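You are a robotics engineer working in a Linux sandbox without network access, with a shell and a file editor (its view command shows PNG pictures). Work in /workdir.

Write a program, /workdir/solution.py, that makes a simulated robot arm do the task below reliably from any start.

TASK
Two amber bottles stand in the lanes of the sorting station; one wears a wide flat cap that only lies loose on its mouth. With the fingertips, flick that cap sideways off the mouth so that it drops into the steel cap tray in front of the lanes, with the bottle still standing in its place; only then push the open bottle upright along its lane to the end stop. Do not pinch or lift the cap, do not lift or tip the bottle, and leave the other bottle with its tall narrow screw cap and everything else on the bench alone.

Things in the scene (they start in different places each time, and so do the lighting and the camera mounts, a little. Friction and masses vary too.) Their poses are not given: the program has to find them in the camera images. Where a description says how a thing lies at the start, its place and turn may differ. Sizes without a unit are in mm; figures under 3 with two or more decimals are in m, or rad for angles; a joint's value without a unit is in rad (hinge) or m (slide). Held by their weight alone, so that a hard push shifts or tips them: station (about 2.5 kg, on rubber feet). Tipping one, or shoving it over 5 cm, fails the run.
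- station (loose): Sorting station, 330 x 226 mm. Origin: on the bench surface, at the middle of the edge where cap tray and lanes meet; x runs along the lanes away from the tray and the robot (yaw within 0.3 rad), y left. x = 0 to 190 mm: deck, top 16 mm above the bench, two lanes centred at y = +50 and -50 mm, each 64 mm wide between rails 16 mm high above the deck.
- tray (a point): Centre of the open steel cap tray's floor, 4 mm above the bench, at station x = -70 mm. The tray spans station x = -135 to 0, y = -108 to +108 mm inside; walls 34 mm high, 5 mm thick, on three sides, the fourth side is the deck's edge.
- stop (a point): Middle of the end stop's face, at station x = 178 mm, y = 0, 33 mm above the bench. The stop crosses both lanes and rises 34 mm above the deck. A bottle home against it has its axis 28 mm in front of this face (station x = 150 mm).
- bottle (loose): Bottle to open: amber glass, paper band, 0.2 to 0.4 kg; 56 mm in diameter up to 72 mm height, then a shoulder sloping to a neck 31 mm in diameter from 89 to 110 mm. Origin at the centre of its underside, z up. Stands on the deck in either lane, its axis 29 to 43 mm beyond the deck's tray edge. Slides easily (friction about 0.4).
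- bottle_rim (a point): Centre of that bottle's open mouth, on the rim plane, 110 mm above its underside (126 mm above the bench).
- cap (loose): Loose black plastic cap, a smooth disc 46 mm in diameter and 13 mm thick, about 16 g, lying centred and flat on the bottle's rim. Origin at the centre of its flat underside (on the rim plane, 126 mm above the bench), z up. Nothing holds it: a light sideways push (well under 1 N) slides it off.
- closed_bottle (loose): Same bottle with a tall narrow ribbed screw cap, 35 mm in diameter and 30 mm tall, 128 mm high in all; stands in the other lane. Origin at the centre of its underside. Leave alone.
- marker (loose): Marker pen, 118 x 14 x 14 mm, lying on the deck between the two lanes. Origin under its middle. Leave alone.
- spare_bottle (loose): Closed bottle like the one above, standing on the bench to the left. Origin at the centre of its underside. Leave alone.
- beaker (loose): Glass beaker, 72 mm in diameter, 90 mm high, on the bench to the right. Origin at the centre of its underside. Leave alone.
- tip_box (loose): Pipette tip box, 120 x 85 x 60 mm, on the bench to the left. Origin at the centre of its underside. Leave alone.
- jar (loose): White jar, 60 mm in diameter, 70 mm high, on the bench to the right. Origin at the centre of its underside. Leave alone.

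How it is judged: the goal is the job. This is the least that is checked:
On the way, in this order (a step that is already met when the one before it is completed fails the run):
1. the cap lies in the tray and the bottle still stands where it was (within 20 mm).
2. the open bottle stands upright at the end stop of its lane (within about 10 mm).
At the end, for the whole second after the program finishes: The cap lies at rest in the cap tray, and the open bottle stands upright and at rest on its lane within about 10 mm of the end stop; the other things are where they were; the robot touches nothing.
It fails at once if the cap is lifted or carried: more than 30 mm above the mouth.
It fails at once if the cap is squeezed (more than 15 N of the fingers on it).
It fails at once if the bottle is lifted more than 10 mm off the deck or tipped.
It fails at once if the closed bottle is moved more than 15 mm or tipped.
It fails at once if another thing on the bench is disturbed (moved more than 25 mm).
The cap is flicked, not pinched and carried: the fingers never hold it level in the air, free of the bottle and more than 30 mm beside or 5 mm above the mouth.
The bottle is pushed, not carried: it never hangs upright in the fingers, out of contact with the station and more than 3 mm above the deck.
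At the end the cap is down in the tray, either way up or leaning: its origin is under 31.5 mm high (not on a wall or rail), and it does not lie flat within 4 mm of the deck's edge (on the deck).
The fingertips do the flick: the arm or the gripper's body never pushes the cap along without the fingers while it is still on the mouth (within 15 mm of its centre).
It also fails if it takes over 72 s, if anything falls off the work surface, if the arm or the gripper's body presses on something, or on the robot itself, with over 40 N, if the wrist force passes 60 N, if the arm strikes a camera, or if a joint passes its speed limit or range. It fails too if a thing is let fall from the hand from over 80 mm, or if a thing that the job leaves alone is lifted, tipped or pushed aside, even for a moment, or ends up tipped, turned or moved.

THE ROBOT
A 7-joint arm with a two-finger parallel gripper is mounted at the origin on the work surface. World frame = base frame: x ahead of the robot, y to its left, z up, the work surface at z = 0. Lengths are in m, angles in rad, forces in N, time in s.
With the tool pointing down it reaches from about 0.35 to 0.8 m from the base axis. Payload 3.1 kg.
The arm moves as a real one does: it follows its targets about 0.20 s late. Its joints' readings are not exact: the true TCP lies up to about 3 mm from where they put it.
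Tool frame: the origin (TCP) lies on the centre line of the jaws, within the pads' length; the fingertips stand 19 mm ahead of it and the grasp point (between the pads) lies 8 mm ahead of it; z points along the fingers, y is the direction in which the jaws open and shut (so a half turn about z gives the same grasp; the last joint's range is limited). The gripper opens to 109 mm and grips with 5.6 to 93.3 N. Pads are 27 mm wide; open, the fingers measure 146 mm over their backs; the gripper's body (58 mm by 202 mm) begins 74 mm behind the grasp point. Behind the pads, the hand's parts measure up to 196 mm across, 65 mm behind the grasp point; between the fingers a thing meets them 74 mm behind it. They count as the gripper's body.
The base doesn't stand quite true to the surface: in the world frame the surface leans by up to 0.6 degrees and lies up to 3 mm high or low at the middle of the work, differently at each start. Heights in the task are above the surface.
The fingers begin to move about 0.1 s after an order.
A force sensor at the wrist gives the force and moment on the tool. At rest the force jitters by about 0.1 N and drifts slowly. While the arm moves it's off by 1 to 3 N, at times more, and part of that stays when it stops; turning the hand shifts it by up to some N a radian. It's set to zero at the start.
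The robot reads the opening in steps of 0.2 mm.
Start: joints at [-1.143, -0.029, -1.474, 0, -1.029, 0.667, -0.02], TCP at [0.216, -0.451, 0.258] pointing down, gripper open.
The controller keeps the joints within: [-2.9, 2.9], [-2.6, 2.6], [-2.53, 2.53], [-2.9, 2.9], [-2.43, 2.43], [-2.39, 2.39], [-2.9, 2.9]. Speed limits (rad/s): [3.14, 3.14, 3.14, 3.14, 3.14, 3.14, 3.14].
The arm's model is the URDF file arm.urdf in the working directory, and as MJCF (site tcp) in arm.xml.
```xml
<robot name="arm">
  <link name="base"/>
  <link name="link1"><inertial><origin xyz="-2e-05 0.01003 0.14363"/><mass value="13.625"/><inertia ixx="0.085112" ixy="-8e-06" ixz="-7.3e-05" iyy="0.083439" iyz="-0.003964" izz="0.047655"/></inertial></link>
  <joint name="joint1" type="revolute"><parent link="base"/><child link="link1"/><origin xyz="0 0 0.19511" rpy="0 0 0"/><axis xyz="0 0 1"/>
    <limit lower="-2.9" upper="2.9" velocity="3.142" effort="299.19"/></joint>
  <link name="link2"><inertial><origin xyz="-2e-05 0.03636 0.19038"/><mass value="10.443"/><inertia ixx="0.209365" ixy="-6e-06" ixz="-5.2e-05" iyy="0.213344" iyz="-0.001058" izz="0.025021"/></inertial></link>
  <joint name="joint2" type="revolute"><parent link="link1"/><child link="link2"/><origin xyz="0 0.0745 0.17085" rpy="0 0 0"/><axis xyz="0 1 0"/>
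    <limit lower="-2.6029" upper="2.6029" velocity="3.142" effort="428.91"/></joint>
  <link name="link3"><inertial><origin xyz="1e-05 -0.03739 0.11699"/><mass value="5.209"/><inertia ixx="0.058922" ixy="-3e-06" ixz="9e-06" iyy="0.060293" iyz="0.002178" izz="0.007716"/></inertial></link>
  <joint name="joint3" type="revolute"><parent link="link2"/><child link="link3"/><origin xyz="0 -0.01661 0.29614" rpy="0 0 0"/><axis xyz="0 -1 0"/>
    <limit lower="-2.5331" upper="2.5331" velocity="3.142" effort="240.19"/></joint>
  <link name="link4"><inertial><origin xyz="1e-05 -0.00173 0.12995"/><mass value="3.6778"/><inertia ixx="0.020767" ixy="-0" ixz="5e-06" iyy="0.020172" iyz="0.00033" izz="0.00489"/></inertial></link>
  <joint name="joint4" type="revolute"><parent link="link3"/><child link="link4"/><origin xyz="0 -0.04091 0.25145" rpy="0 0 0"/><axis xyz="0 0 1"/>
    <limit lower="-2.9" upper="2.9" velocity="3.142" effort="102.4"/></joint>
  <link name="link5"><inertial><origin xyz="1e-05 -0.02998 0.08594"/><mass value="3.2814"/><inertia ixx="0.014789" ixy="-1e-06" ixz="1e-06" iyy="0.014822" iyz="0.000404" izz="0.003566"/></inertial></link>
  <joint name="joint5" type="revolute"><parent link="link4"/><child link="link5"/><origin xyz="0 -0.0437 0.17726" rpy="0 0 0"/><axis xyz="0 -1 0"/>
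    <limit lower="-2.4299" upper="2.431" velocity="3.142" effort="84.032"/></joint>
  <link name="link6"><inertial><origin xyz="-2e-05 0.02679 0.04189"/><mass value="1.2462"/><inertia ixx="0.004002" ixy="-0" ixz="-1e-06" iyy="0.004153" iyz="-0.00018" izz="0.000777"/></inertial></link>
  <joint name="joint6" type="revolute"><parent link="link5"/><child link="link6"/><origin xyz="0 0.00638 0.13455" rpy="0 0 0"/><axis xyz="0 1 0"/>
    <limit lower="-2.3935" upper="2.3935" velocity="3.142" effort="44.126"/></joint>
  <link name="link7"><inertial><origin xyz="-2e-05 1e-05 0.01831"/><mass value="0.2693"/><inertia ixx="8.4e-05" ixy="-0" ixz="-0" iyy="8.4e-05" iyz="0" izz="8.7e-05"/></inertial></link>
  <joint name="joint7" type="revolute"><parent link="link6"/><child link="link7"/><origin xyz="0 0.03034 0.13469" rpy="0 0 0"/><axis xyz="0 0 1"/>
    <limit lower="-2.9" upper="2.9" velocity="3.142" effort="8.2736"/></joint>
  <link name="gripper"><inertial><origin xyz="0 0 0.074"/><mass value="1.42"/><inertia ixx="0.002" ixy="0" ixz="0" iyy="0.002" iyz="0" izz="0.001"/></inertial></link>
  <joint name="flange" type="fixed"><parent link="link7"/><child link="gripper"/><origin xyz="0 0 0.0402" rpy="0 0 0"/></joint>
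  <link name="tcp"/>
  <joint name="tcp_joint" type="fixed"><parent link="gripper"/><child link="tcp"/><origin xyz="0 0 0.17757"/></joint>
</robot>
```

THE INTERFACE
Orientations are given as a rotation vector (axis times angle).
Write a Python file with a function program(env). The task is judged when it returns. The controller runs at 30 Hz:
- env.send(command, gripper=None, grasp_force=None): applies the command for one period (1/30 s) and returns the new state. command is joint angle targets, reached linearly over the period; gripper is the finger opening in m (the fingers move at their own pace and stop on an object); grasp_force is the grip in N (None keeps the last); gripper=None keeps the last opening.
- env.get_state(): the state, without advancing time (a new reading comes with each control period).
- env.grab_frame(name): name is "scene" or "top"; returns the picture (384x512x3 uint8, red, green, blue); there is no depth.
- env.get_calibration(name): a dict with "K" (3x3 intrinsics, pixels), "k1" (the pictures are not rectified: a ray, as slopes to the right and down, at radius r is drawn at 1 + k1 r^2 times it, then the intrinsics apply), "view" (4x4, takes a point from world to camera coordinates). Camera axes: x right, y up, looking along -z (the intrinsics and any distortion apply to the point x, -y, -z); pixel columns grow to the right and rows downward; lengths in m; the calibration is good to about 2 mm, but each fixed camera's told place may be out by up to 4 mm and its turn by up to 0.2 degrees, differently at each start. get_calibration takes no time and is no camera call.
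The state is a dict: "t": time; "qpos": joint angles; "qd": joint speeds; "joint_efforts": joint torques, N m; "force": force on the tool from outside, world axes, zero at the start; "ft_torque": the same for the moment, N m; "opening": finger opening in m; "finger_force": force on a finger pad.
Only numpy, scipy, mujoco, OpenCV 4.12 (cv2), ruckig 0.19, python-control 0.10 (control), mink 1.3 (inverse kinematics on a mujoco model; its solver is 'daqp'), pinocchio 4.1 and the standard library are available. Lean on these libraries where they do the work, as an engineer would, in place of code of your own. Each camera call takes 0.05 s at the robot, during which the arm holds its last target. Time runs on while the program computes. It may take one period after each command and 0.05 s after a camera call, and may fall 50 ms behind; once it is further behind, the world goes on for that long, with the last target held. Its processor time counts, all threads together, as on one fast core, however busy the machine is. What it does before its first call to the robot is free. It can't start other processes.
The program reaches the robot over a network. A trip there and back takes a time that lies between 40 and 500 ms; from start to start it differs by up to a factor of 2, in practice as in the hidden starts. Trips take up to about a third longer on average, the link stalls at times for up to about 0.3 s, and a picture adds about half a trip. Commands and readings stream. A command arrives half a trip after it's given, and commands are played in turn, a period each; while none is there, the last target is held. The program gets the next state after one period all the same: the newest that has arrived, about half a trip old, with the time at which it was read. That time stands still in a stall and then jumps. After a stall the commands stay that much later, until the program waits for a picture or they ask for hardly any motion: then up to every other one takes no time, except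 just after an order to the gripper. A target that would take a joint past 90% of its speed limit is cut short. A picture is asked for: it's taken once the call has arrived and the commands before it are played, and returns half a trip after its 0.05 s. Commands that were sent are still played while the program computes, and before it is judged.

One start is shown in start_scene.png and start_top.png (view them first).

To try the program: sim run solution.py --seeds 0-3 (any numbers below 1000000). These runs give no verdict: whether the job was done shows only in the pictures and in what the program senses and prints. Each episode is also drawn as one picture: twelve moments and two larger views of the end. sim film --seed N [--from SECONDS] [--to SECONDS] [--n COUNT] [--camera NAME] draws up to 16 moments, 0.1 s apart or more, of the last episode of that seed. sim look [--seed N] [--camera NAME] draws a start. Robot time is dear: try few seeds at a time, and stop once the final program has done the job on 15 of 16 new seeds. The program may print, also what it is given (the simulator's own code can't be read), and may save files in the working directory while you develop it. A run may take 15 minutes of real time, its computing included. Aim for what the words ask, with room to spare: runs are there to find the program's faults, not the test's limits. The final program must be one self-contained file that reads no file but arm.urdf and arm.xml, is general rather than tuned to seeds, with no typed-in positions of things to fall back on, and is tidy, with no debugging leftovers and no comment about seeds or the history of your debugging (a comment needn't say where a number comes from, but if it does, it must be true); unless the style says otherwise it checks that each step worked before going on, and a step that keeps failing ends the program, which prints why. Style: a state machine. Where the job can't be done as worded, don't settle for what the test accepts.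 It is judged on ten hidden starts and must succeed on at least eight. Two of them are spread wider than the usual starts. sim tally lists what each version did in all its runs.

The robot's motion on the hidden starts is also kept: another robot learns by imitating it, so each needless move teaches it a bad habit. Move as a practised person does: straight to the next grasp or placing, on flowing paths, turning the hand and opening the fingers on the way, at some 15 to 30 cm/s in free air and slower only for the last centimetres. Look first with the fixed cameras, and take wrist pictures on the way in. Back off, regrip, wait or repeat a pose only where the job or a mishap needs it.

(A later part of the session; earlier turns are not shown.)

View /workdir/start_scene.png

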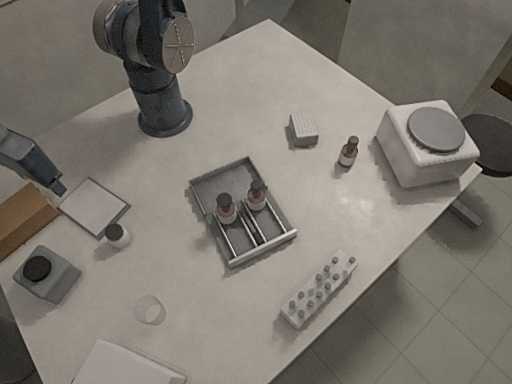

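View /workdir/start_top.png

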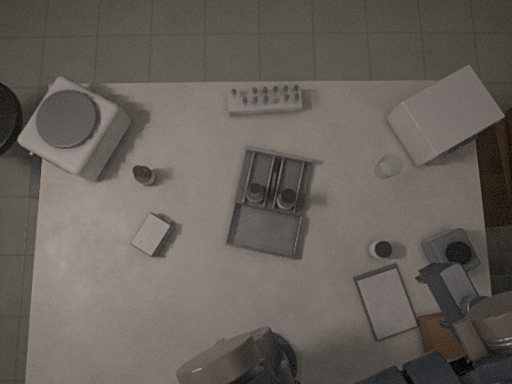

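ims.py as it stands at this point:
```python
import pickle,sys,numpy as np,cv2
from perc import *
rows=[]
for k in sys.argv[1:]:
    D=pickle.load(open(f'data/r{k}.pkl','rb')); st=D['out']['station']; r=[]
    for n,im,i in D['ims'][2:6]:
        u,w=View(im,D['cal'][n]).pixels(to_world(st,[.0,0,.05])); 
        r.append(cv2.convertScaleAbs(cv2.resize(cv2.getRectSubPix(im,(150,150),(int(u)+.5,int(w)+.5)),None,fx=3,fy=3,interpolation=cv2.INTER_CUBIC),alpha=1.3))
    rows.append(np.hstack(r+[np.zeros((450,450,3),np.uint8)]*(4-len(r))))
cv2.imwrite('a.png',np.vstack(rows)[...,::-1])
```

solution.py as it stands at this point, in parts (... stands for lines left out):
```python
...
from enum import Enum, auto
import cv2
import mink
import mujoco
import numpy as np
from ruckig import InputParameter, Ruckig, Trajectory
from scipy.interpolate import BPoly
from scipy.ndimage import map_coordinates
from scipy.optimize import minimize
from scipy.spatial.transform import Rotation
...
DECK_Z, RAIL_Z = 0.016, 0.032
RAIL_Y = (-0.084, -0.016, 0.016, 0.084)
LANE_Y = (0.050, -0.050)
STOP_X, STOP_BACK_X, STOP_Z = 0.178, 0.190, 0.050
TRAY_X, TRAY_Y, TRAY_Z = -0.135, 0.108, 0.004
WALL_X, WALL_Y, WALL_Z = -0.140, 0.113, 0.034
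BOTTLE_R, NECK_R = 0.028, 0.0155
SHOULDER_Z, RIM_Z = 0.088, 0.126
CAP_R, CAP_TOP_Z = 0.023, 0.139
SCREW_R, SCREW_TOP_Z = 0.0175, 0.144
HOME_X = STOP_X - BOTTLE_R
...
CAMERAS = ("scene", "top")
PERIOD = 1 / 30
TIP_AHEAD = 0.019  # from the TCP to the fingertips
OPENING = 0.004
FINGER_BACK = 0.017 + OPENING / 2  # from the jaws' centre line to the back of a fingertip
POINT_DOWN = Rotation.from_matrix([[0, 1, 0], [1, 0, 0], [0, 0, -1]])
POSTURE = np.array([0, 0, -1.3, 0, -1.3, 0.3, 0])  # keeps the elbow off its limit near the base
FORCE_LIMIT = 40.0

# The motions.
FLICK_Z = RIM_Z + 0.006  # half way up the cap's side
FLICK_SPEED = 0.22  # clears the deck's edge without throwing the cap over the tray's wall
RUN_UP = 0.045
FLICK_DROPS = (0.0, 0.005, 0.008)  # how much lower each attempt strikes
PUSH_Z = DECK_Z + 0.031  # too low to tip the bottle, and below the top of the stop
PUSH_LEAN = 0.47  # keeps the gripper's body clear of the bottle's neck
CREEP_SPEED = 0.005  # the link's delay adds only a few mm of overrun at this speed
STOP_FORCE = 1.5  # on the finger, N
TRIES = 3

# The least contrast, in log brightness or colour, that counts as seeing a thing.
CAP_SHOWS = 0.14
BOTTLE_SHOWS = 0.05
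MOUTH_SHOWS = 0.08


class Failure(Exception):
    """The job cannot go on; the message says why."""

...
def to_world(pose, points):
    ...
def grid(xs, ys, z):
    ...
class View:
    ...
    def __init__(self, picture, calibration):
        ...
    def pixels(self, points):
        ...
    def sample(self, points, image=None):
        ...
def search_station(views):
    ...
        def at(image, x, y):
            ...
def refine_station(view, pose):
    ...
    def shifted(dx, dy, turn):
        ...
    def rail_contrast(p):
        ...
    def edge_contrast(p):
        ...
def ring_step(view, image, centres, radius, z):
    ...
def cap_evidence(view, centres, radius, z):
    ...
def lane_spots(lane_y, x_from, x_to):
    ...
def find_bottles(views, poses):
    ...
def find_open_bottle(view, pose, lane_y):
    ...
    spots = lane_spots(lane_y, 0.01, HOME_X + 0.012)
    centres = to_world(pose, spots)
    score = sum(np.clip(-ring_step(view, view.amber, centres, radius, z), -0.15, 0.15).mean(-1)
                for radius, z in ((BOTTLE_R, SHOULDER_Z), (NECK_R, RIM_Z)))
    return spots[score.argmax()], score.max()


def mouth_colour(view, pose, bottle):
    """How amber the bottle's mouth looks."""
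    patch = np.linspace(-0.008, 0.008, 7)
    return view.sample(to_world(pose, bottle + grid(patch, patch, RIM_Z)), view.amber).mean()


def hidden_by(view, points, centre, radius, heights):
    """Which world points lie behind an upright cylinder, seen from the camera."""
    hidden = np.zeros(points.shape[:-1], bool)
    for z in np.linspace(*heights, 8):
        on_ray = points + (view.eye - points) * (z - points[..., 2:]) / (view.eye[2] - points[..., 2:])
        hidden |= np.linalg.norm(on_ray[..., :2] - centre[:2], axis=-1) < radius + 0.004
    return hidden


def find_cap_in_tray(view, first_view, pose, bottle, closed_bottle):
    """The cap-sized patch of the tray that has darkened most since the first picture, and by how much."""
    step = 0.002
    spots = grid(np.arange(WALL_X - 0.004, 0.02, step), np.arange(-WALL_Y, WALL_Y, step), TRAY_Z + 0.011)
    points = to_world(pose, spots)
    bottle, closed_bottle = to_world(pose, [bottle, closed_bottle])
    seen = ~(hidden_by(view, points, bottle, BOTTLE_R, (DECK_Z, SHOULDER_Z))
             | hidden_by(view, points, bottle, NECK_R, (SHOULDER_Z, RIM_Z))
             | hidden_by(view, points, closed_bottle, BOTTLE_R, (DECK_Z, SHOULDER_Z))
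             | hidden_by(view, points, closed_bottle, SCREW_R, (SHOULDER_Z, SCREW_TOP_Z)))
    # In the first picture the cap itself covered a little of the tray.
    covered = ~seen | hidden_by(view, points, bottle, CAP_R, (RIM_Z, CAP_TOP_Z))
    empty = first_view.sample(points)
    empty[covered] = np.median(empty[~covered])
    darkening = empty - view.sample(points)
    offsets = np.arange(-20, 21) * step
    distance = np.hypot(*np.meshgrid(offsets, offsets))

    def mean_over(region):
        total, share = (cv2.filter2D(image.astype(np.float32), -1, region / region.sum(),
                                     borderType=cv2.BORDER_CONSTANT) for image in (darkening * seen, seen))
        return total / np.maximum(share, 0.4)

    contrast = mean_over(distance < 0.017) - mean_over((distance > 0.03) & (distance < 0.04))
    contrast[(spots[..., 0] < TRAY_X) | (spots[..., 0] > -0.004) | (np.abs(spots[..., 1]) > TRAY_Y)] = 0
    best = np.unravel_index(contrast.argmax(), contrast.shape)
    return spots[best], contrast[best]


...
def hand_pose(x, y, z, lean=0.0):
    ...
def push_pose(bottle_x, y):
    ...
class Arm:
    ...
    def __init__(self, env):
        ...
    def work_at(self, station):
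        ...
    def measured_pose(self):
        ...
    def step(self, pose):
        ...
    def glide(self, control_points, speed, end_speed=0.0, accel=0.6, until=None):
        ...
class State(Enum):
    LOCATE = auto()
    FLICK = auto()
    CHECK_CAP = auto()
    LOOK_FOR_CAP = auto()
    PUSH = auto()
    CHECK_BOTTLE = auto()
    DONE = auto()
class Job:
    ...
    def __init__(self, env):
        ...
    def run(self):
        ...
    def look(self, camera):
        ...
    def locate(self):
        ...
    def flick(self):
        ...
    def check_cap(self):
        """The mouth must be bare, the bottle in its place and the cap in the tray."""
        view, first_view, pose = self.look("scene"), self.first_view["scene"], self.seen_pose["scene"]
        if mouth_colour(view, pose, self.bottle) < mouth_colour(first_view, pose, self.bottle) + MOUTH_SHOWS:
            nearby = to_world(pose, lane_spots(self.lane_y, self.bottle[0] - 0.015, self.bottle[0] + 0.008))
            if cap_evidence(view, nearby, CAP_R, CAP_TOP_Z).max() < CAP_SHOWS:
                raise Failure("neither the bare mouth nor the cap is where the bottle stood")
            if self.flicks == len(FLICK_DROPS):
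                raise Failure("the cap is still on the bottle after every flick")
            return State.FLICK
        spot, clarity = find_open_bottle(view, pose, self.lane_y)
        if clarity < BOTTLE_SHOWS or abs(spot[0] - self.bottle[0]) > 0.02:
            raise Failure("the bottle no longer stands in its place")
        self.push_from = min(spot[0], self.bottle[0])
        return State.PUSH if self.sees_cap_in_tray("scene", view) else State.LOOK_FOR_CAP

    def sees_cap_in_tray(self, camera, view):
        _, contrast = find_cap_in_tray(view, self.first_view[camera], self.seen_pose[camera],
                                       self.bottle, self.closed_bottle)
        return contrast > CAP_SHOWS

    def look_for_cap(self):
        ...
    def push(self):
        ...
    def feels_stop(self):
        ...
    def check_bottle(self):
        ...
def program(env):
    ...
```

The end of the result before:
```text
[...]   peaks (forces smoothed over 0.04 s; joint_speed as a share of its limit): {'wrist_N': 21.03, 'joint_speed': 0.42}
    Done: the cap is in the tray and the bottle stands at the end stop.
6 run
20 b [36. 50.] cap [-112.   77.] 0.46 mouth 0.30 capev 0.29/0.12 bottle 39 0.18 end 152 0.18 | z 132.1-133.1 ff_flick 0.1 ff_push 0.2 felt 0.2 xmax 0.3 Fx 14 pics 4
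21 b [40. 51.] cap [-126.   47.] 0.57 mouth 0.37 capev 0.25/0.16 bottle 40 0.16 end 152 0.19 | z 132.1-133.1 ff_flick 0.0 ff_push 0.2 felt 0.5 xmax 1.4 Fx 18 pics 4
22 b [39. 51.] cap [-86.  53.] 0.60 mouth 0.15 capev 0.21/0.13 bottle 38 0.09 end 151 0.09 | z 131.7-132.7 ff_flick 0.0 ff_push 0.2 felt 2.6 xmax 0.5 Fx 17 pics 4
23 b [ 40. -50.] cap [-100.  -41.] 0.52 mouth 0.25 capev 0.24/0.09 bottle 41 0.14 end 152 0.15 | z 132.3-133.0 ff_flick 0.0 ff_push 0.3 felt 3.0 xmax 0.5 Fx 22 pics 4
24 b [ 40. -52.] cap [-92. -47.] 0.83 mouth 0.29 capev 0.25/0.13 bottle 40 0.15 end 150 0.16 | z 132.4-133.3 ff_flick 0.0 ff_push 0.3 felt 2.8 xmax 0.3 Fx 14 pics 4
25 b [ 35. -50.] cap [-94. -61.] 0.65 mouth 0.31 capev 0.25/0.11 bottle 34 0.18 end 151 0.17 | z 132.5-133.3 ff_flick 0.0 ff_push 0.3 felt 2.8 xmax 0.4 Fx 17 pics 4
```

```bash
cd /workdir; python3 ims.py 21 22 20; python3 ev.py 15
```

View /workdir/a.png

```text
Traceback (most recent call last):
  File "/workdir/ev.py", line 14, in <module>
    print(k,'b',b[:2]*1e3,'cap',p[:2]*1e3,f"{ct:.2f} mouth {mouth_colour(sc[1],F[0],b)-mouth_colour(sc[0],F[0],b):.2f} capev {ev[0]:.2f}/{ev[1]:.2f} bottle {s1[0]*1e3:.0f} {c1:.2f} end {s2[0]*1e3:.0f} {c2:.2f} | z {T[m,2].min()*1e3:.1f}-{T[m,2].max()*1e3:.1f} ff_flick {ff[:n+3].max():.1f} ff_push {ff[mid].max():.1f} felt {(T[j,0]-push_pose(HOME_X,0)[0])*1e3:.1f} xmax {(T[j:,0].max()-T[j,0])*1e3:.1f} Fx {-Fo[:,0].min():.0f} pics {len(I)}")
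                                                                                                                                                                                                                       ~~~~~~~~~~^^
ValueError: zero-size array to reduction operation minimum which has no identity
```

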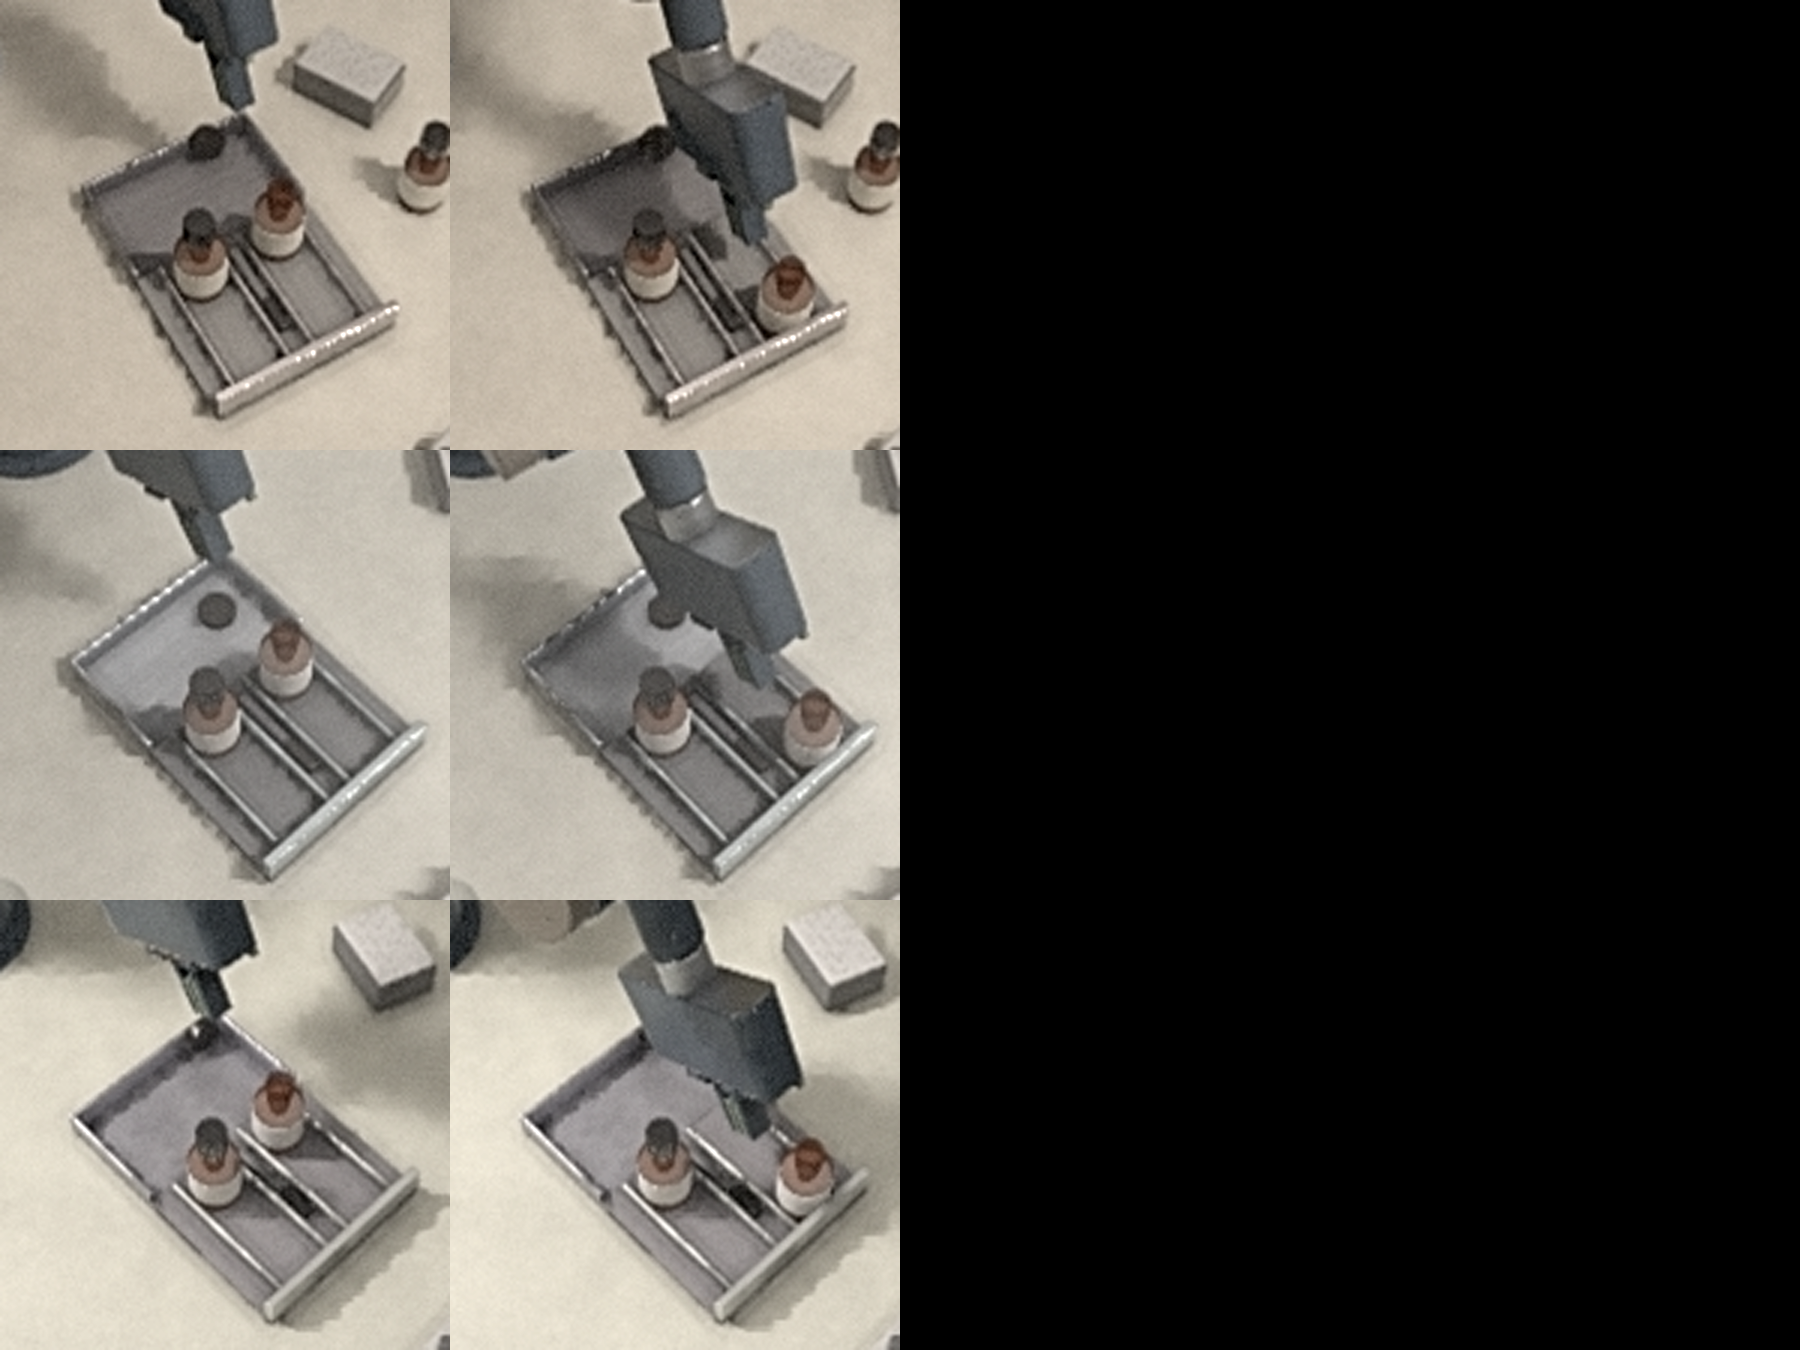

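```bash
cd /workdir; python3 - <<'E'
s=open('solution.py').read()
a=s.index("def mouth_colour"); b=s.index("def hidden_by")
s=s[:a]+'''def cap_still_on(view, first_view, pose, bottle):
    """True if the mouth has not turned amber since the first picture and the cap's outline remains."""
    patch = np.linspace(-0.008, 0.008, 7)
    mouth = to_world(pose, bottle + grid(patch, patch, RIM_Z))
    nearby = to_world(pose, lane_spots(bottle[1], bottle[0] - 0.015, bottle[0] + 0.008))
    colour, first_colour = (v.sample(mouth, v.amber).mean() for v in (view, first_view))
    outline, first_outline = (cap_evidence(v, nearby, CAP_R, CAP_TOP_Z).max() for v in (view, first_view))
    return colour < first_colour + MOUTH_SHOWS and outline > 0.7 * first_outline


'''+s[b:]
a=s.index('        view, first_view, pose = self.look("scene")'); b=s.index("            if self.flicks == len")
s=s[:a]+'''        view, pose = self.look("scene"), self.seen_pose["scene"]
        if cap_still_on(view, self.first_view["scene"], pose, self.bottle):
'''+s[b:]
s=s.replace("FLICK_SPEED = 0.22","FLICK_SPEED = 0.19").replace("BOTTLE_SHOWS = 0.05","BOTTLE_SHOWS = 0.04")
s=s.replace('''def find_cap_in_tray(view, first_view, pose, bottle, closed_bottle):
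    """The cap-sized patch of the tray that has darkened most since the first picture, and by how much."""''','''def tray_darkening(view, first_view, pose, bottle, closed_bottle):
    """The most that a cap-sized patch of the tray has darkened, against its surround, since the first picture."""''')
s=s.replace('''    contrast[(spots[..., 0] < TRAY_X) | (spots[..., 0] > -0.004) | (np.abs(spots[..., 1]) > TRAY_Y)] = 0
    best = np.unravel_index(contrast.argmax(), contrast.shape)
    return spots[best], contrast[best]
''','''    in_tray = (spots[..., 0] > TRAY_X) & (spots[..., 0] < -0.004) & (np.abs(spots[..., 1]) < TRAY_Y)
    return contrast[in_tray].max()
''')
s=s.replace('''        _, contrast = find_cap_in_tray(view, self.first_view[camera], self.seen_pose[camera],
                                       self.bottle, self.closed_bottle)
        return contrast > CAP_SHOWS''','''        return tray_darkening(view, self.first_view[camera], self.seen_pose[camera],
                              self.bottle, self.closed_bottle) > CAP_SHOWS''')
open('solution.py','w').write(s)
E
python3 - <<'E'
import pickle,sys
sys.path.insert(0,'/workdir')
from solution import *
for k in (15,2,3,4,5,20,21,22,23,24,25):
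    D=pickle.load(open(f'/workdir/data/r{k}.pkl','rb')); F=D['out']['F']; sc=[View(im,D['cal'][n]) for n,im,_ in D['ims'] if n=='scene']
    print(k,[bool(cap_still_on(v,sc[0],F[0],D['out']['b'])) for v in sc[1:3]],end='; ')
E
cat solution.py; sim run solution.py --seeds 100-107 | tee f1.txt
```

```text
15 [True, False]; 2 [False, False]; 3 [False, False]; 4 [False, False]; 5 [False, False]; 20 [False, False]; 21 [False, False]; 22 [False, False]; 23 [False, False]; 24 [False, False]; 25 [False, False]; """Flick the loose cap off its bottle into the tray, then push the bottle to the end stop.

The jaws stay nearly shut and lie along the lane, so the flat back of one finger flicks the cap
and the back of the other pushes the bottle. Lengths are in m and, unless they are said to be in
the world, in the station's frame.
"""
from enum import Enum, auto

import cv2
import mink
import mujoco
import numpy as np
from ruckig import InputParameter, Ruckig, Trajectory
from scipy.interpolate import BPoly
from scipy.ndimage import map_coordinates
from scipy.optimize import minimize
from scipy.spatial.transform import Rotation

# The station and the bottles; heights are above the bench.
DECK_Z, RAIL_Z = 0.016, 0.032
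RAIL_Y = (-0.084, -0.016, 0.016, 0.084)
LANE_Y = (0.050, -0.050)
STOP_X, STOP_BACK_X, STOP_Z = 0.178, 0.190, 0.050
TRAY_X, TRAY_Y, TRAY_Z = -0.135, 0.108, 0.004
WALL_X, WALL_Y, WALL_Z = -0.140, 0.113, 0.034
BOTTLE_R, NECK_R = 0.028, 0.0155
SHOULDER_Z, RIM_Z = 0.088, 0.126
CAP_R, CAP_TOP_Z = 0.023, 0.139
SCREW_R, SCREW_TOP_Z = 0.0175, 0.144
HOME_X = STOP_X - BOTTLE_R

# The robot.
CAMERAS = ("scene", "top")
PERIOD = 1 / 30
TIP_AHEAD = 0.019  # from the TCP to the fingertips
OPENING = 0.004
FINGER_BACK = 0.017 + OPENING / 2  # from the jaws' centre line to the back of a fingertip
POINT_DOWN = Rotation.from_matrix([[0, 1, 0], [1, 0, 0], [0, 0, -1]])
POSTURE = np.array([0, 0, -1.3, 0, -1.3, 0.3, 0])  # keeps the elbow off its limit near the base
FORCE_LIMIT = 40.0

# The motions.
FLICK_Z = RIM_Z + 0.006  # half way up the cap's side
FLICK_SPEED = 0.19  # clears the deck's edge without throwing the cap over the tray's wall
RUN_UP = 0.045
FLICK_DROPS = (0.0, 0.005, 0.008)  # how much lower each attempt strikes
PUSH_Z = DECK_Z + 0.031  # too low to tip the bottle, and below the top of the stop
PUSH_LEAN = 0.47  # keeps the gripper's body clear of the bottle's neck
CREEP_SPEED = 0.005  # the link's delay adds only a few mm of overrun at this speed
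STOP_FORCE = 1.5  # on the finger, N
TRIES = 3

# The least contrast, in log brightness or colour, that counts as seeing a thing.
CAP_SHOWS = 0.14
BOTTLE_SHOWS = 0.04
MOUTH_SHOWS = 0.08


class Failure(Exception):
    """The job cannot go on; the message says why."""


# ---------------------------------------------------------------- seeing

def to_world(pose, points):
    """Station coordinates to world coordinates; pose is (x, y, yaw)."""
    c, s = np.cos(pose[2]), np.sin(pose[2])
    return np.asarray(points) @ np.array([[c, s, 0], [-s, c, 0], [0, 0, 1]]) + [pose[0], pose[1], 0]


def grid(xs, ys, z):
    x, y = np.meshgrid(xs, ys, indexing="ij")
    return np.stack([x, y, np.full_like(x, z)], -1)


class View:
    """One picture with its calibration, sampled at points in the world."""

    def __init__(self, picture, calibration):
        self.K, self.k1, self.view = (np.asarray(calibration[k]) for k in ("K", "k1", "view"))
        self.eye = np.linalg.inv(self.view)[:3, 3]
        self.rgb = np.log(cv2.GaussianBlur(picture.astype(np.float32), (0, 0), 0.6) + 10)
        self.grey = self.rgb.mean(2)
        self.amber = self.rgb[..., 0] - 0.5 * (self.rgb[..., 1] + self.rgb[..., 2])

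    def pixels(self, points):
        p = points @ self.view[:3, :3].T + self.view[:3, 3]
        x, y = -p[..., 0] / p[..., 2], p[..., 1] / p[..., 2]
        scale = 1 + self.k1 * (x * x + y * y)
        return self.K[0, 0] * x * scale + self.K[0, 2], self.K[1, 1] * y * scale + self.K[1, 2]

    def sample(self, points, image=None):
        u, v = self.pixels(points)
        return map_coordinates(self.grey if image is None else image, [v, u], order=1, mode="nearest")


def search_station(views):
    """Rough station pose: the best match of rails, stop and tray wall over the work area."""
    step, half = 0.003, 170
    centre = np.array([0.55, 0.0])
    axis = np.arange(-half, half + 1) * step
    flat = [v.sample(grid(axis + centre[0], axis + centre[1], RAIL_Z)) for v in views]
    best = (-np.inf, None)
    for yaw in np.arange(-0.51, 0.52, 0.03):
        turn = cv2.getRotationMatrix2D((half, half), -np.degrees(yaw), 1)
        ridge = across = along = 0
        for image in flat:
            g = cv2.warpAffine(image, turn, image.shape, borderMode=cv2.BORDER_REPLICATE)
            ridge += np.clip(g - np.maximum(np.roll(g, 2, 1), np.roll(g, -2, 1)), -0.05, 0.15)
            across += np.minimum(np.abs(np.roll(g, 1, 0) - np.roll(g, -1, 0)), 0.2)
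            along += np.minimum(np.abs(np.roll(g, 1, 1) - np.roll(g, -1, 1)), 0.2)

        def at(image, x, y):
            return np.roll(image, (-round(x / step), -round(y / step)), (0, 1))

        ridge, across, along = cv2.blur(ridge, (1, 35)), cv2.blur(across, (71, 3)), cv2.blur(along, (3, 41))
        score = (sum(at(ridge, 0.12, y) for y in RAIL_Y)
                 + at(across, STOP_X, 0) + at(across, TRAY_X, 0)
                 + 0.5 * (at(along, -0.07, WALL_Y) + at(along, -0.07, -WALL_Y)))
        x, y = np.meshgrid(axis, axis, indexing="ij", sparse=True)
        wx, wy = x * np.cos(yaw) - y * np.sin(yaw), x * np.sin(yaw) + y * np.cos(yaw)
        score[(np.abs(wx) > 0.2) | (np.abs(wy) > 0.35)] = 0
        i = np.unravel_index(score.argmax(), score.shape)
        if score[i] > best[0]:
            best = (score[i], np.array([centre[0] + wx[i], centre[1] + wy[i], yaw]))
    return best[1], best[0]


def refine_station(view, pose):
    """The station's pose as one camera sees it."""
    rails = grid(np.linspace(0.075, 0.16, 24), np.array(RAIL_Y), RAIL_Z)
    side = np.array([0, 0.005, 0])

    def shifted(dx, dy, turn):
        pivot = to_world(pose, [0.12 + dx, dy, 0])
        yaw = pose[2] + turn
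        return np.array([pivot[0] - 0.12 * np.cos(yaw), pivot[1] - 0.12 * np.sin(yaw), yaw])

    def rail_contrast(p):
        on, left, right = view.sample(to_world(p, [rails, rails + side, rails - side]))
        return np.minimum(on - 0.5 * (left + right), 0.4).mean()

    eye_x = (view.eye[0] - pose[0]) * np.cos(pose[2]) + (view.eye[1] - pose[1]) * np.sin(pose[2])
    edges = [(STOP_X, STOP_Z), (STOP_BACK_X, STOP_Z), (0, DECK_Z), (TRAY_X, WALL_Z), (WALL_X, WALL_Z)]
    if eye_x < STOP_X:
        edges.append((STOP_X, DECK_Z))
    if eye_x > TRAY_X:
        edges.append((TRAY_X, TRAY_Z))
    lines = np.array([[(x, y, z) for y in np.linspace(-0.1, 0.1, 48)] for x, z in edges])
    ahead = np.array([0.002, 0, 0])

    def edge_contrast(p):
        beyond, before = view.sample(to_world(p, [lines + ahead, lines - ahead]))
        steps = np.clip(beyond - before, -0.3, 0.3).reshape(len(edges), 4, -1).mean(2)
        # The stop's top is brighter than what lies before it; the other edges can go either way.
        return (2 * steps[0] + np.abs(steps[1:]).sum(0)).mean()

    dy = max(np.arange(-0.012, 0.0121, 0.001), key=lambda d: rail_contrast(shifted(0, d, 0)))
    turn = max(np.arange(-0.05, 0.051, 0.01), key=lambda a: rail_contrast(shifted(0, dy, a)))
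    dx = max(np.arange(-0.02, 0.0201, 0.001), key=lambda d: edge_contrast(shifted(d, dy, turn)))
    start = np.array([dx, dy, turn])
    fit = minimize(lambda d: -3 * rail_contrast(shifted(*d)) - edge_contrast(shifted(*d)), start,
                   method="Nelder-Mead",
                   options=dict(initial_simplex=start + np.diag([0.001, 0.001, 0.005, 0])[:, :3], xatol=2e-4, fatol=1e-3))
    return shifted(*fit.x)


def ring_step(view, image, centres, radius, z):
    """Outside minus inside brightness round level circles: one row of samples per centre."""
    angles = np.linspace(0, 2 * np.pi, 32, endpoint=False)
    out = np.stack([np.cos(angles), np.sin(angles), 0 * angles], -1)
    middle = centres[..., None, :] * [1, 1, 0] + [0, 0, z]
    return view.sample(middle + (radius + 0.0022) * out, image) - view.sample(middle + (radius - 0.0022) * out, image)


def cap_evidence(view, centres, radius, z):
    """How well a black cap of this size tops an amber bottle standing at each centre."""
    outline = ring_step(view, view.grey, centres, radius, z)
    outline = np.minimum(np.maximum(outline, -0.5 * outline), 0.25).mean(-1)
    colour = np.clip(ring_step(view, view.amber, centres, radius, z), -0.1, 0.1).mean(-1)
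    shoulder = np.clip(-ring_step(view, view.amber, centres, BOTTLE_R, SHOULDER_Z), -0.1, 0.1).mean(-1)
    return outline + colour + shoulder


def lane_spots(lane_y, x_from, x_to):
    """Places where a bottle may stand in a lane, a millimetre apart."""
    return grid(np.arange(x_from, x_to, 0.001), lane_y + np.arange(-0.008, 0.0081, 0.001), 0.0).reshape(-1, 3)


def find_bottles(views, poses):
    """Where the bottle with the wide cap and the closed one stand, or None if the caps look alike."""
    lanes = []
    for lane_y in LANE_Y:
        spots = lane_spots(lane_y, 0.018, 0.056)
        wide, narrow = (sum(cap_evidence(v, to_world(p, spots), radius, z) for v, p in zip(views, poses))
                        for radius, z in ((CAP_R, CAP_TOP_Z), (SCREW_R, SCREW_TOP_Z)))
        lanes.append((wide.max() - narrow.max(), spots[wide.argmax()], spots[narrow.argmax()]))
    (less_wide, _, closed_bottle), (wider, bottle, _) = sorted(lanes, key=lambda lane: lane[0])
    return (bottle, closed_bottle) if wider - less_wide > 0.06 else None


def find_open_bottle(view, pose, lane_y):
    """Where an upright amber bottle stands in the lane, and how clearly it shows."""
    spots = lane_spots(lane_y, 0.01, HOME_X + 0.012)
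    centres = to_world(pose, spots)
    score = sum(np.clip(-ring_step(view, view.amber, centres, radius, z), -0.15, 0.15).mean(-1)
                for radius, z in ((BOTTLE_R, SHOULDER_Z), (NECK_R, RIM_Z)))
    return spots[score.argmax()], score.max()


def cap_still_on(view, first_view, pose, bottle):
    """True if the mouth has not turned amber since the first picture and the cap's outline remains."""
    patch = np.linspace(-0.008, 0.008, 7)
    mouth = to_world(pose, bottle + grid(patch, patch, RIM_Z))
    nearby = to_world(pose, lane_spots(bottle[1], bottle[0] - 0.015, bottle[0] + 0.008))
    colour, first_colour = (v.sample(mouth, v.amber).mean() for v in (view, first_view))
    outline, first_outline = (cap_evidence(v, nearby, CAP_R, CAP_TOP_Z).max() for v in (view, first_view))
    return colour < first_colour + MOUTH_SHOWS and outline > 0.7 * first_outline


def hidden_by(view, points, centre, radius, heights):
    """Which world points lie behind an upright cylinder, seen from the camera."""
    hidden = np.zeros(points.shape[:-1], bool)
    for z in np.linspace(*heights, 8):
        on_ray = points + (view.eye - points) * (z - points[..., 2:]) / (view.eye[2] - points[..., 2:])
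        hidden |= np.linalg.norm(on_ray[..., :2] - centre[:2], axis=-1) < radius + 0.004
    return hidden


def tray_darkening(view, first_view, pose, bottle, closed_bottle):
    """The most that a cap-sized patch of the tray has darkened, against its surround, since the first picture."""
    step = 0.002
    spots = grid(np.arange(WALL_X - 0.004, 0.02, step), np.arange(-WALL_Y, WALL_Y, step), TRAY_Z + 0.011)
    points = to_world(pose, spots)
    bottle, closed_bottle = to_world(pose, [bottle, closed_bottle])
    seen = ~(hidden_by(view, points, bottle, BOTTLE_R, (DECK_Z, SHOULDER_Z))
             | hidden_by(view, points, bottle, NECK_R, (SHOULDER_Z, RIM_Z))
             | hidden_by(view, points, closed_bottle, BOTTLE_R, (DECK_Z, SHOULDER_Z))
             | hidden_by(view, points, closed_bottle, SCREW_R, (SHOULDER_Z, SCREW_TOP_Z)))
    # In the first picture the cap itself covered a little of the tray.
    covered = ~seen | hidden_by(view, points, bottle, CAP_R, (RIM_Z, CAP_TOP_Z))
    empty = first_view.sample(points)
    empty[covered] = np.median(empty[~covered])
    darkening = empty - view.sample(points)
    offsets = np.arange(-20, 21) * step
    distance = np.hypot(*np.meshgrid(offsets, offsets))

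    def mean_over(region):
        total, share = (cv2.filter2D(image.astype(np.float32), -1, region / region.sum(),
                                     borderType=cv2.BORDER_CONSTANT) for image in (darkening * seen, seen))
        return total / np.maximum(share, 0.4)

    contrast = mean_over(distance < 0.017) - mean_over((distance > 0.03) & (distance < 0.04))
    in_tray = (spots[..., 0] > TRAY_X) & (spots[..., 0] < -0.004) & (np.abs(spots[..., 1]) < TRAY_Y)
    return contrast[in_tray].max()


# ---------------------------------------------------------------- moving

def hand_pose(x, y, z, lean=0.0):
    """Fingertips' centre and rotation vector; leaning swings the wrist back from the fingertips."""
    return np.array([x, y, z, 0, -lean, 0])


def push_pose(bottle_x, y):
    """The hand's pose when its leading fingertip touches a bottle standing at bottle_x."""
    return hand_pose(bottle_x - BOTTLE_R - FINGER_BACK * np.cos(PUSH_LEAN), y,
                     PUSH_Z - FINGER_BACK * np.sin(PUSH_LEAN), PUSH_LEAN)


class Arm:
    """Streams smooth fingertip paths, given in the station's frame, to the joints."""

    def __init__(self, env):
        self.env = env
        model = mujoco.MjModel.from_xml_path("arm.xml")
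        self.target = mink.Configuration(model)
        self.measured = mink.Configuration(model)
        self.reach = mink.FrameTask("tcp", "site", position_cost=1.0, orientation_cost=0.3)
        self.posture = mink.PostureTask(model, cost=[0, 0, 0.006, 0.003, 0.003, 0.002, 0], gain=0.02)
        self.limits = [mink.ConfigurationLimit(model, min_distance_from_limits=0.05)]

    def work_at(self, station):
        """Take the station as the frame of all moves, starting from where the arm rests."""
        self.station = station
        self.heading = Rotation.from_rotvec([0, 0, station[2]])
        # Either finger may lead: choose the one that keeps the last joint well within its range.
        half_turn = np.arctan2(station[1], station[0]) - station[2] > 0.2
        self.down = POINT_DOWN * Rotation.from_rotvec([0, 0, np.pi * half_turn])
        self.state = self.env.get_state()
        self.rest = np.array(self.state["qpos"])
        self.target.update(self.rest)
        self.pose, self.speed = self.measured_pose(), 0.0

    def measured_pose(self):
        self.measured.update(np.array(self.state["qpos"]))
        tcp = self.measured.get_transform_frame_to_world("tcp", "site")
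        turn = Rotation.from_matrix(tcp.rotation().as_matrix())
        tip = tcp.translation() + turn.apply([0, 0, TIP_AHEAD]) - to_world(self.station, np.zeros(3))
        return np.r_[self.heading.inv().apply(tip), (self.heading.inv() * turn * self.down.inv()).as_rotvec()]

    def step(self, pose):
        turn = self.heading * Rotation.from_rotvec(pose[3:]) * self.down
        tcp = to_world(self.station, pose[:3]) - turn.apply([0, 0, TIP_AHEAD])
        self.reach.set_target(mink.SE3.from_rotation_and_translation(mink.SO3.from_matrix(turn.as_matrix()), tcp))
        self.rest += 0.03 * (POSTURE - self.rest)
        self.posture.set_target(self.rest)
        for _ in range(2):
            velocity = mink.solve_ik(self.target, [self.reach, self.posture], PERIOD, "daqp",
                                     damping=1e-6, limits=self.limits)
            self.target.integrate_inplace(velocity, PERIOD)
        if np.linalg.norm(self.reach.compute_error(self.target)) > 0.003:
            raise Failure("the path is out of the arm's reach")
        self.pose = pose
        self.state = self.env.send(self.target.q, gripper=OPENING)
        if np.linalg.norm(self.state["force"]) > FORCE_LIMIT:
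            raise Failure("the hand pressed hard on something")

    def glide(self, control_points, speed, end_speed=0.0, accel=0.6, until=None):
        """Follow a Bezier curve from the present pose and speed. True if `until` cut it short."""
        curve = BPoly(np.array([self.pose, *control_points])[:, None, :], [0, 1])
        knots = np.linspace(0, 1, 200)
        strides = np.diff(curve(knots), axis=0) * [1, 1, 1, 0.3, 0.3, 0.1]
        arc = np.r_[0, np.cumsum(np.linalg.norm(strides, axis=1))]
        wish, timing = InputParameter(1), Trajectory(1)
        wish.current_position, wish.current_velocity = [0.0], [self.speed]
        wish.target_position, wish.target_velocity = [arc[-1]], [end_speed]
        wish.max_velocity, wish.max_acceleration, wish.max_jerk = [speed], [accel], [10 * accel]
        Ruckig(1).calculate(wish, timing)
        for t in np.linspace(0, timing.duration, max(1, round(timing.duration / PERIOD)) + 1)[1:]:
            self.step(curve(np.interp(timing.at_time(t)[0][0], arc, knots)))
            if until and until():
                self.speed = 0.0
                return True
        self.speed = end_speed
        return False


# ---------------------------------------------------------------- the job

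class State(Enum):
    LOCATE = auto()
    FLICK = auto()
    CHECK_CAP = auto()
    LOOK_FOR_CAP = auto()
    PUSH = auto()
    CHECK_BOTTLE = auto()
    DONE = auto()


class Job:
    """One method per state; each returns the next state or raises Failure."""

    def __init__(self, env):
        self.env = env
        self.arm = Arm(env)
        self.flicks = self.pushes = 0

    def run(self):
        handlers = {State.LOCATE: self.locate, State.FLICK: self.flick, State.CHECK_CAP: self.check_cap,
                    State.LOOK_FOR_CAP: self.look_for_cap, State.PUSH: self.push,
                    State.CHECK_BOTTLE: self.check_bottle}
        state = State.LOCATE
        try:
            while state is not State.DONE:
                state = handlers[state]()
            print("Done: the cap is in the tray and the bottle stands at the end stop.")
        except Failure as failure:
            print(f"Stopped in {state.name}: {failure}.")

    def look(self, camera):
        return View(self.env.grab_frame(camera), self.env.get_calibration(camera))

    def locate(self):
        """Find the station and the bottle with the loose cap, from both cameras."""
        for _ in range(TRIES):
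            views = [self.look(camera) for camera in CAMERAS]
            rough, match = search_station(views)
            poses = [refine_station(view, rough) for view in views]
            if match < 0.7 or np.any(np.abs(poses[0] - poses[1]) > [0.025, 0.025, 0.06]):
                continue
            bottles = find_bottles(views, poses)
            if bottles:
                self.bottle, self.closed_bottle = bottles
                # Each camera's calibration has its own error, so each keeps its own station pose.
                self.first_view, self.seen_pose = dict(zip(CAMERAS, views)), dict(zip(CAMERAS, poses))
                self.lane_y = np.copysign(LANE_Y[0], self.bottle[1])
                self.arm.work_at(np.mean(poses, axis=0))
                self.start_pose = self.arm.pose
                return State.FLICK
        raise Failure("the station and the bottle with the loose cap were not found")

    def flick(self):
        """Come down behind the cap and sweep it towards the tray, leaning back in the follow-through."""
        x, y, _ = self.bottle
        z = FLICK_Z - FLICK_DROPS[self.flicks]
        self.flicks += 1
        wind_up = x + CAP_R + FINGER_BACK + RUN_UP
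        self.arm.glide([hand_pose(wind_up + 0.01, y, 0.27), hand_pose(wind_up + 0.01, y, 0.22),
                        hand_pose(wind_up, y, z)], 0.30)
        self.arm.glide([hand_pose(x - 0.01, y, z)], FLICK_SPEED, FLICK_SPEED, accel=1.0)
        self.arm.glide([hand_pose(x - 0.045, y, z), hand_pose(-0.05, y, z + 0.01, PUSH_LEAN / 2),
                        hand_pose(-0.07, y, z + 0.02, PUSH_LEAN)], 0.22)
        return State.CHECK_CAP

    def check_cap(self):
        """The mouth must be bare, the bottle in its place and the cap in the tray."""
        view, pose = self.look("scene"), self.seen_pose["scene"]
        if cap_still_on(view, self.first_view["scene"], pose, self.bottle):
            if self.flicks == len(FLICK_DROPS):
                raise Failure("the cap is still on the bottle after every flick")
            return State.FLICK
        spot, clarity = find_open_bottle(view, pose, self.lane_y)
        if clarity < BOTTLE_SHOWS or abs(spot[0] - self.bottle[0]) > 0.02:
            raise Failure("the bottle no longer stands in its place")
        self.push_from = min(spot[0], self.bottle[0])
        return State.PUSH if self.sees_cap_in_tray("scene", view) else State.LOOK_FOR_CAP

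    def sees_cap_in_tray(self, camera, view):
        return tray_darkening(view, self.first_view[camera], self.seen_pose[camera],
                              self.bottle, self.closed_bottle) > CAP_SHOWS

    def look_for_cap(self):
        """A bottle or the hand may hide the cap: clear the view for both cameras."""
        over_tray = self.arm.pose
        above = hand_pose(*over_tray[:2], 0.27)
        self.arm.glide([above, above, self.start_pose], 0.30)
        if not any(self.sees_cap_in_tray(camera, self.look(camera)) for camera in reversed(CAMERAS)):
            raise Failure("the cap is off the bottle but not to be seen in the tray")
        self.arm.glide([above, above, over_tray], 0.30)
        return State.PUSH

    def push(self):
        """Slide the bottle along its lane, creep the last millimetres until the stop is felt, let go."""
        self.pushes += 1
        arm, x, y = self.arm, self.push_from, self.lane_y
        behind = push_pose(x - 0.04, y)
        arm.glide([(arm.pose + behind) / 2, behind, push_pose(x - 0.008, y)], 0.20, 0.06)
        if not arm.glide([push_pose(HOME_X - 0.004, y)], 0.10, CREEP_SPEED, accel=0.25, until=self.feels_stop):
            arm.glide([push_pose(HOME_X + 0.018, y)], CREEP_SPEED, until=self.feels_stop)
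        arm.glide([arm.pose + hand_pose(-0.03, 0, 0), arm.pose + hand_pose(-0.045, 0, 0.04)], 0.15)
        return State.CHECK_BOTTLE

    def feels_stop(self):
        return (self.arm.state["finger_force"] > STOP_FORCE
                and self.arm.measured_pose()[0] > push_pose(HOME_X - 0.02, self.lane_y)[0])

    def check_bottle(self):
        """The bottle must stand upright at the stop."""
        for camera in CAMERAS:
            spot, clarity = find_open_bottle(self.look(camera), self.seen_pose[camera], self.lane_y)
            if clarity > BOTTLE_SHOWS:
                break
        else:
            raise Failure("no upright bottle is to be seen in the lane")
        if spot[0] > HOME_X - 0.007:
            return State.DONE
        if self.pushes == TRIES or spot[0] < HOME_X - 0.025:
            raise Failure(f"the bottle stays {1000 * (HOME_X - spot[0]):.0f} mm short of the stop")
        self.push_from = spot[0] - 0.005
        return State.PUSH


def program(env):
    Job(env).run()
seed 100: ran (13.89 s, 0.28 s of it while the program computed)
  peaks (forces smoothed over 0.04 s; joint_speed as a share of its limit): {'wrist_N': 18.81, 'joint_speed': 0.37}
  printed:
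    Done: the cap is in the tray and the bottle stands at the end stop.
seed 101: ran (14.11 s, 0.3 s of it while the program computed)
  peaks (forces smoothed over 0.04 s; joint_speed as a share of its limit): {'wrist_N': 23.49, 'joint_speed': 0.42}
  printed:
    Done: the cap is in the tray and the bottle stands at the end stop.
seed 102: ran (14.38 s, 0.26 s of it while the program computed)
  peaks (forces smoothed over 0.04 s; joint_speed as a share of its limit): {'wrist_N': 22.79, 'joint_speed': 0.45}
  printed:
    Done: the cap is in the tray and the bottle stands at the end stop.
seed 103: ran (13.22 s, 0.27 s of it while the program computed)
  peaks (forces smoothed over 0.04 s; joint_speed as a share of its limit): {'wrist_N': 17.7, 'joint_speed': 0.44}
  printed:
    Done: the cap is in the tray and the bottle stands at the end stop.
seed 104: ran (13.35 s, 0.28 s of it while the program computed)
  peaks (forces smoothed over 0.04 s; joint_speed as a share of its limit): {'wrist_N': 15.79, 'joint_speed': 0.43}
  printed:
    Done: the cap is in the tray and the bottle stands at the end stop.
seed 105: ran (14.75 s, 0.28 s of it while the program computed)
  peaks (forces smoothed over 0.04 s; joint_speed as a share of its limit): {'wrist_N': 21.84, 'joint_speed': 0.43}
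  printed:
    Done: the cap is in the tray and the bottle stands at the end stop.
seed 106: ran (14.75 s, 0.24 s of it while the program computed)
  peaks (forces smoothed over 0.04 s; joint_speed as a share of its limit): {'wrist_N': 22.56, 'joint_speed': 0.44}
  printed:
    Done: the cap is in the tray and the bottle stands at the end stop.
seed 107: ran (14.35 s, 0.28 s of it while the program computed)
  peaks (forces smoothed over 0.04 s; joint_speed as a share of its limit): {'wrist_N': 20.25, 'joint_speed': 0.4}
  printed:
    Done: the cap is in the tray and the bottle stands at the end stop.
seed 100 drawn, picture: /workdir/pics/film_42_100.png
seed 101 drawn, picture: /workdir/pics/film_42_101.png
seed 102 drawn, picture: /workdir/pics/film_42_102.png
seed 103 drawn, picture: /workdir/pics/film_42_103.png
seed 104 drawn, picture: /workdir/pics/film_42_104.png
seed 105 drawn, picture: /workdir/pics/film_42_105.png
seed 106 drawn, picture: /workdir/pics/film_42_106.png
seed 107 drawn, picture: /workdir/pics/film_42_107.png
8 run
```

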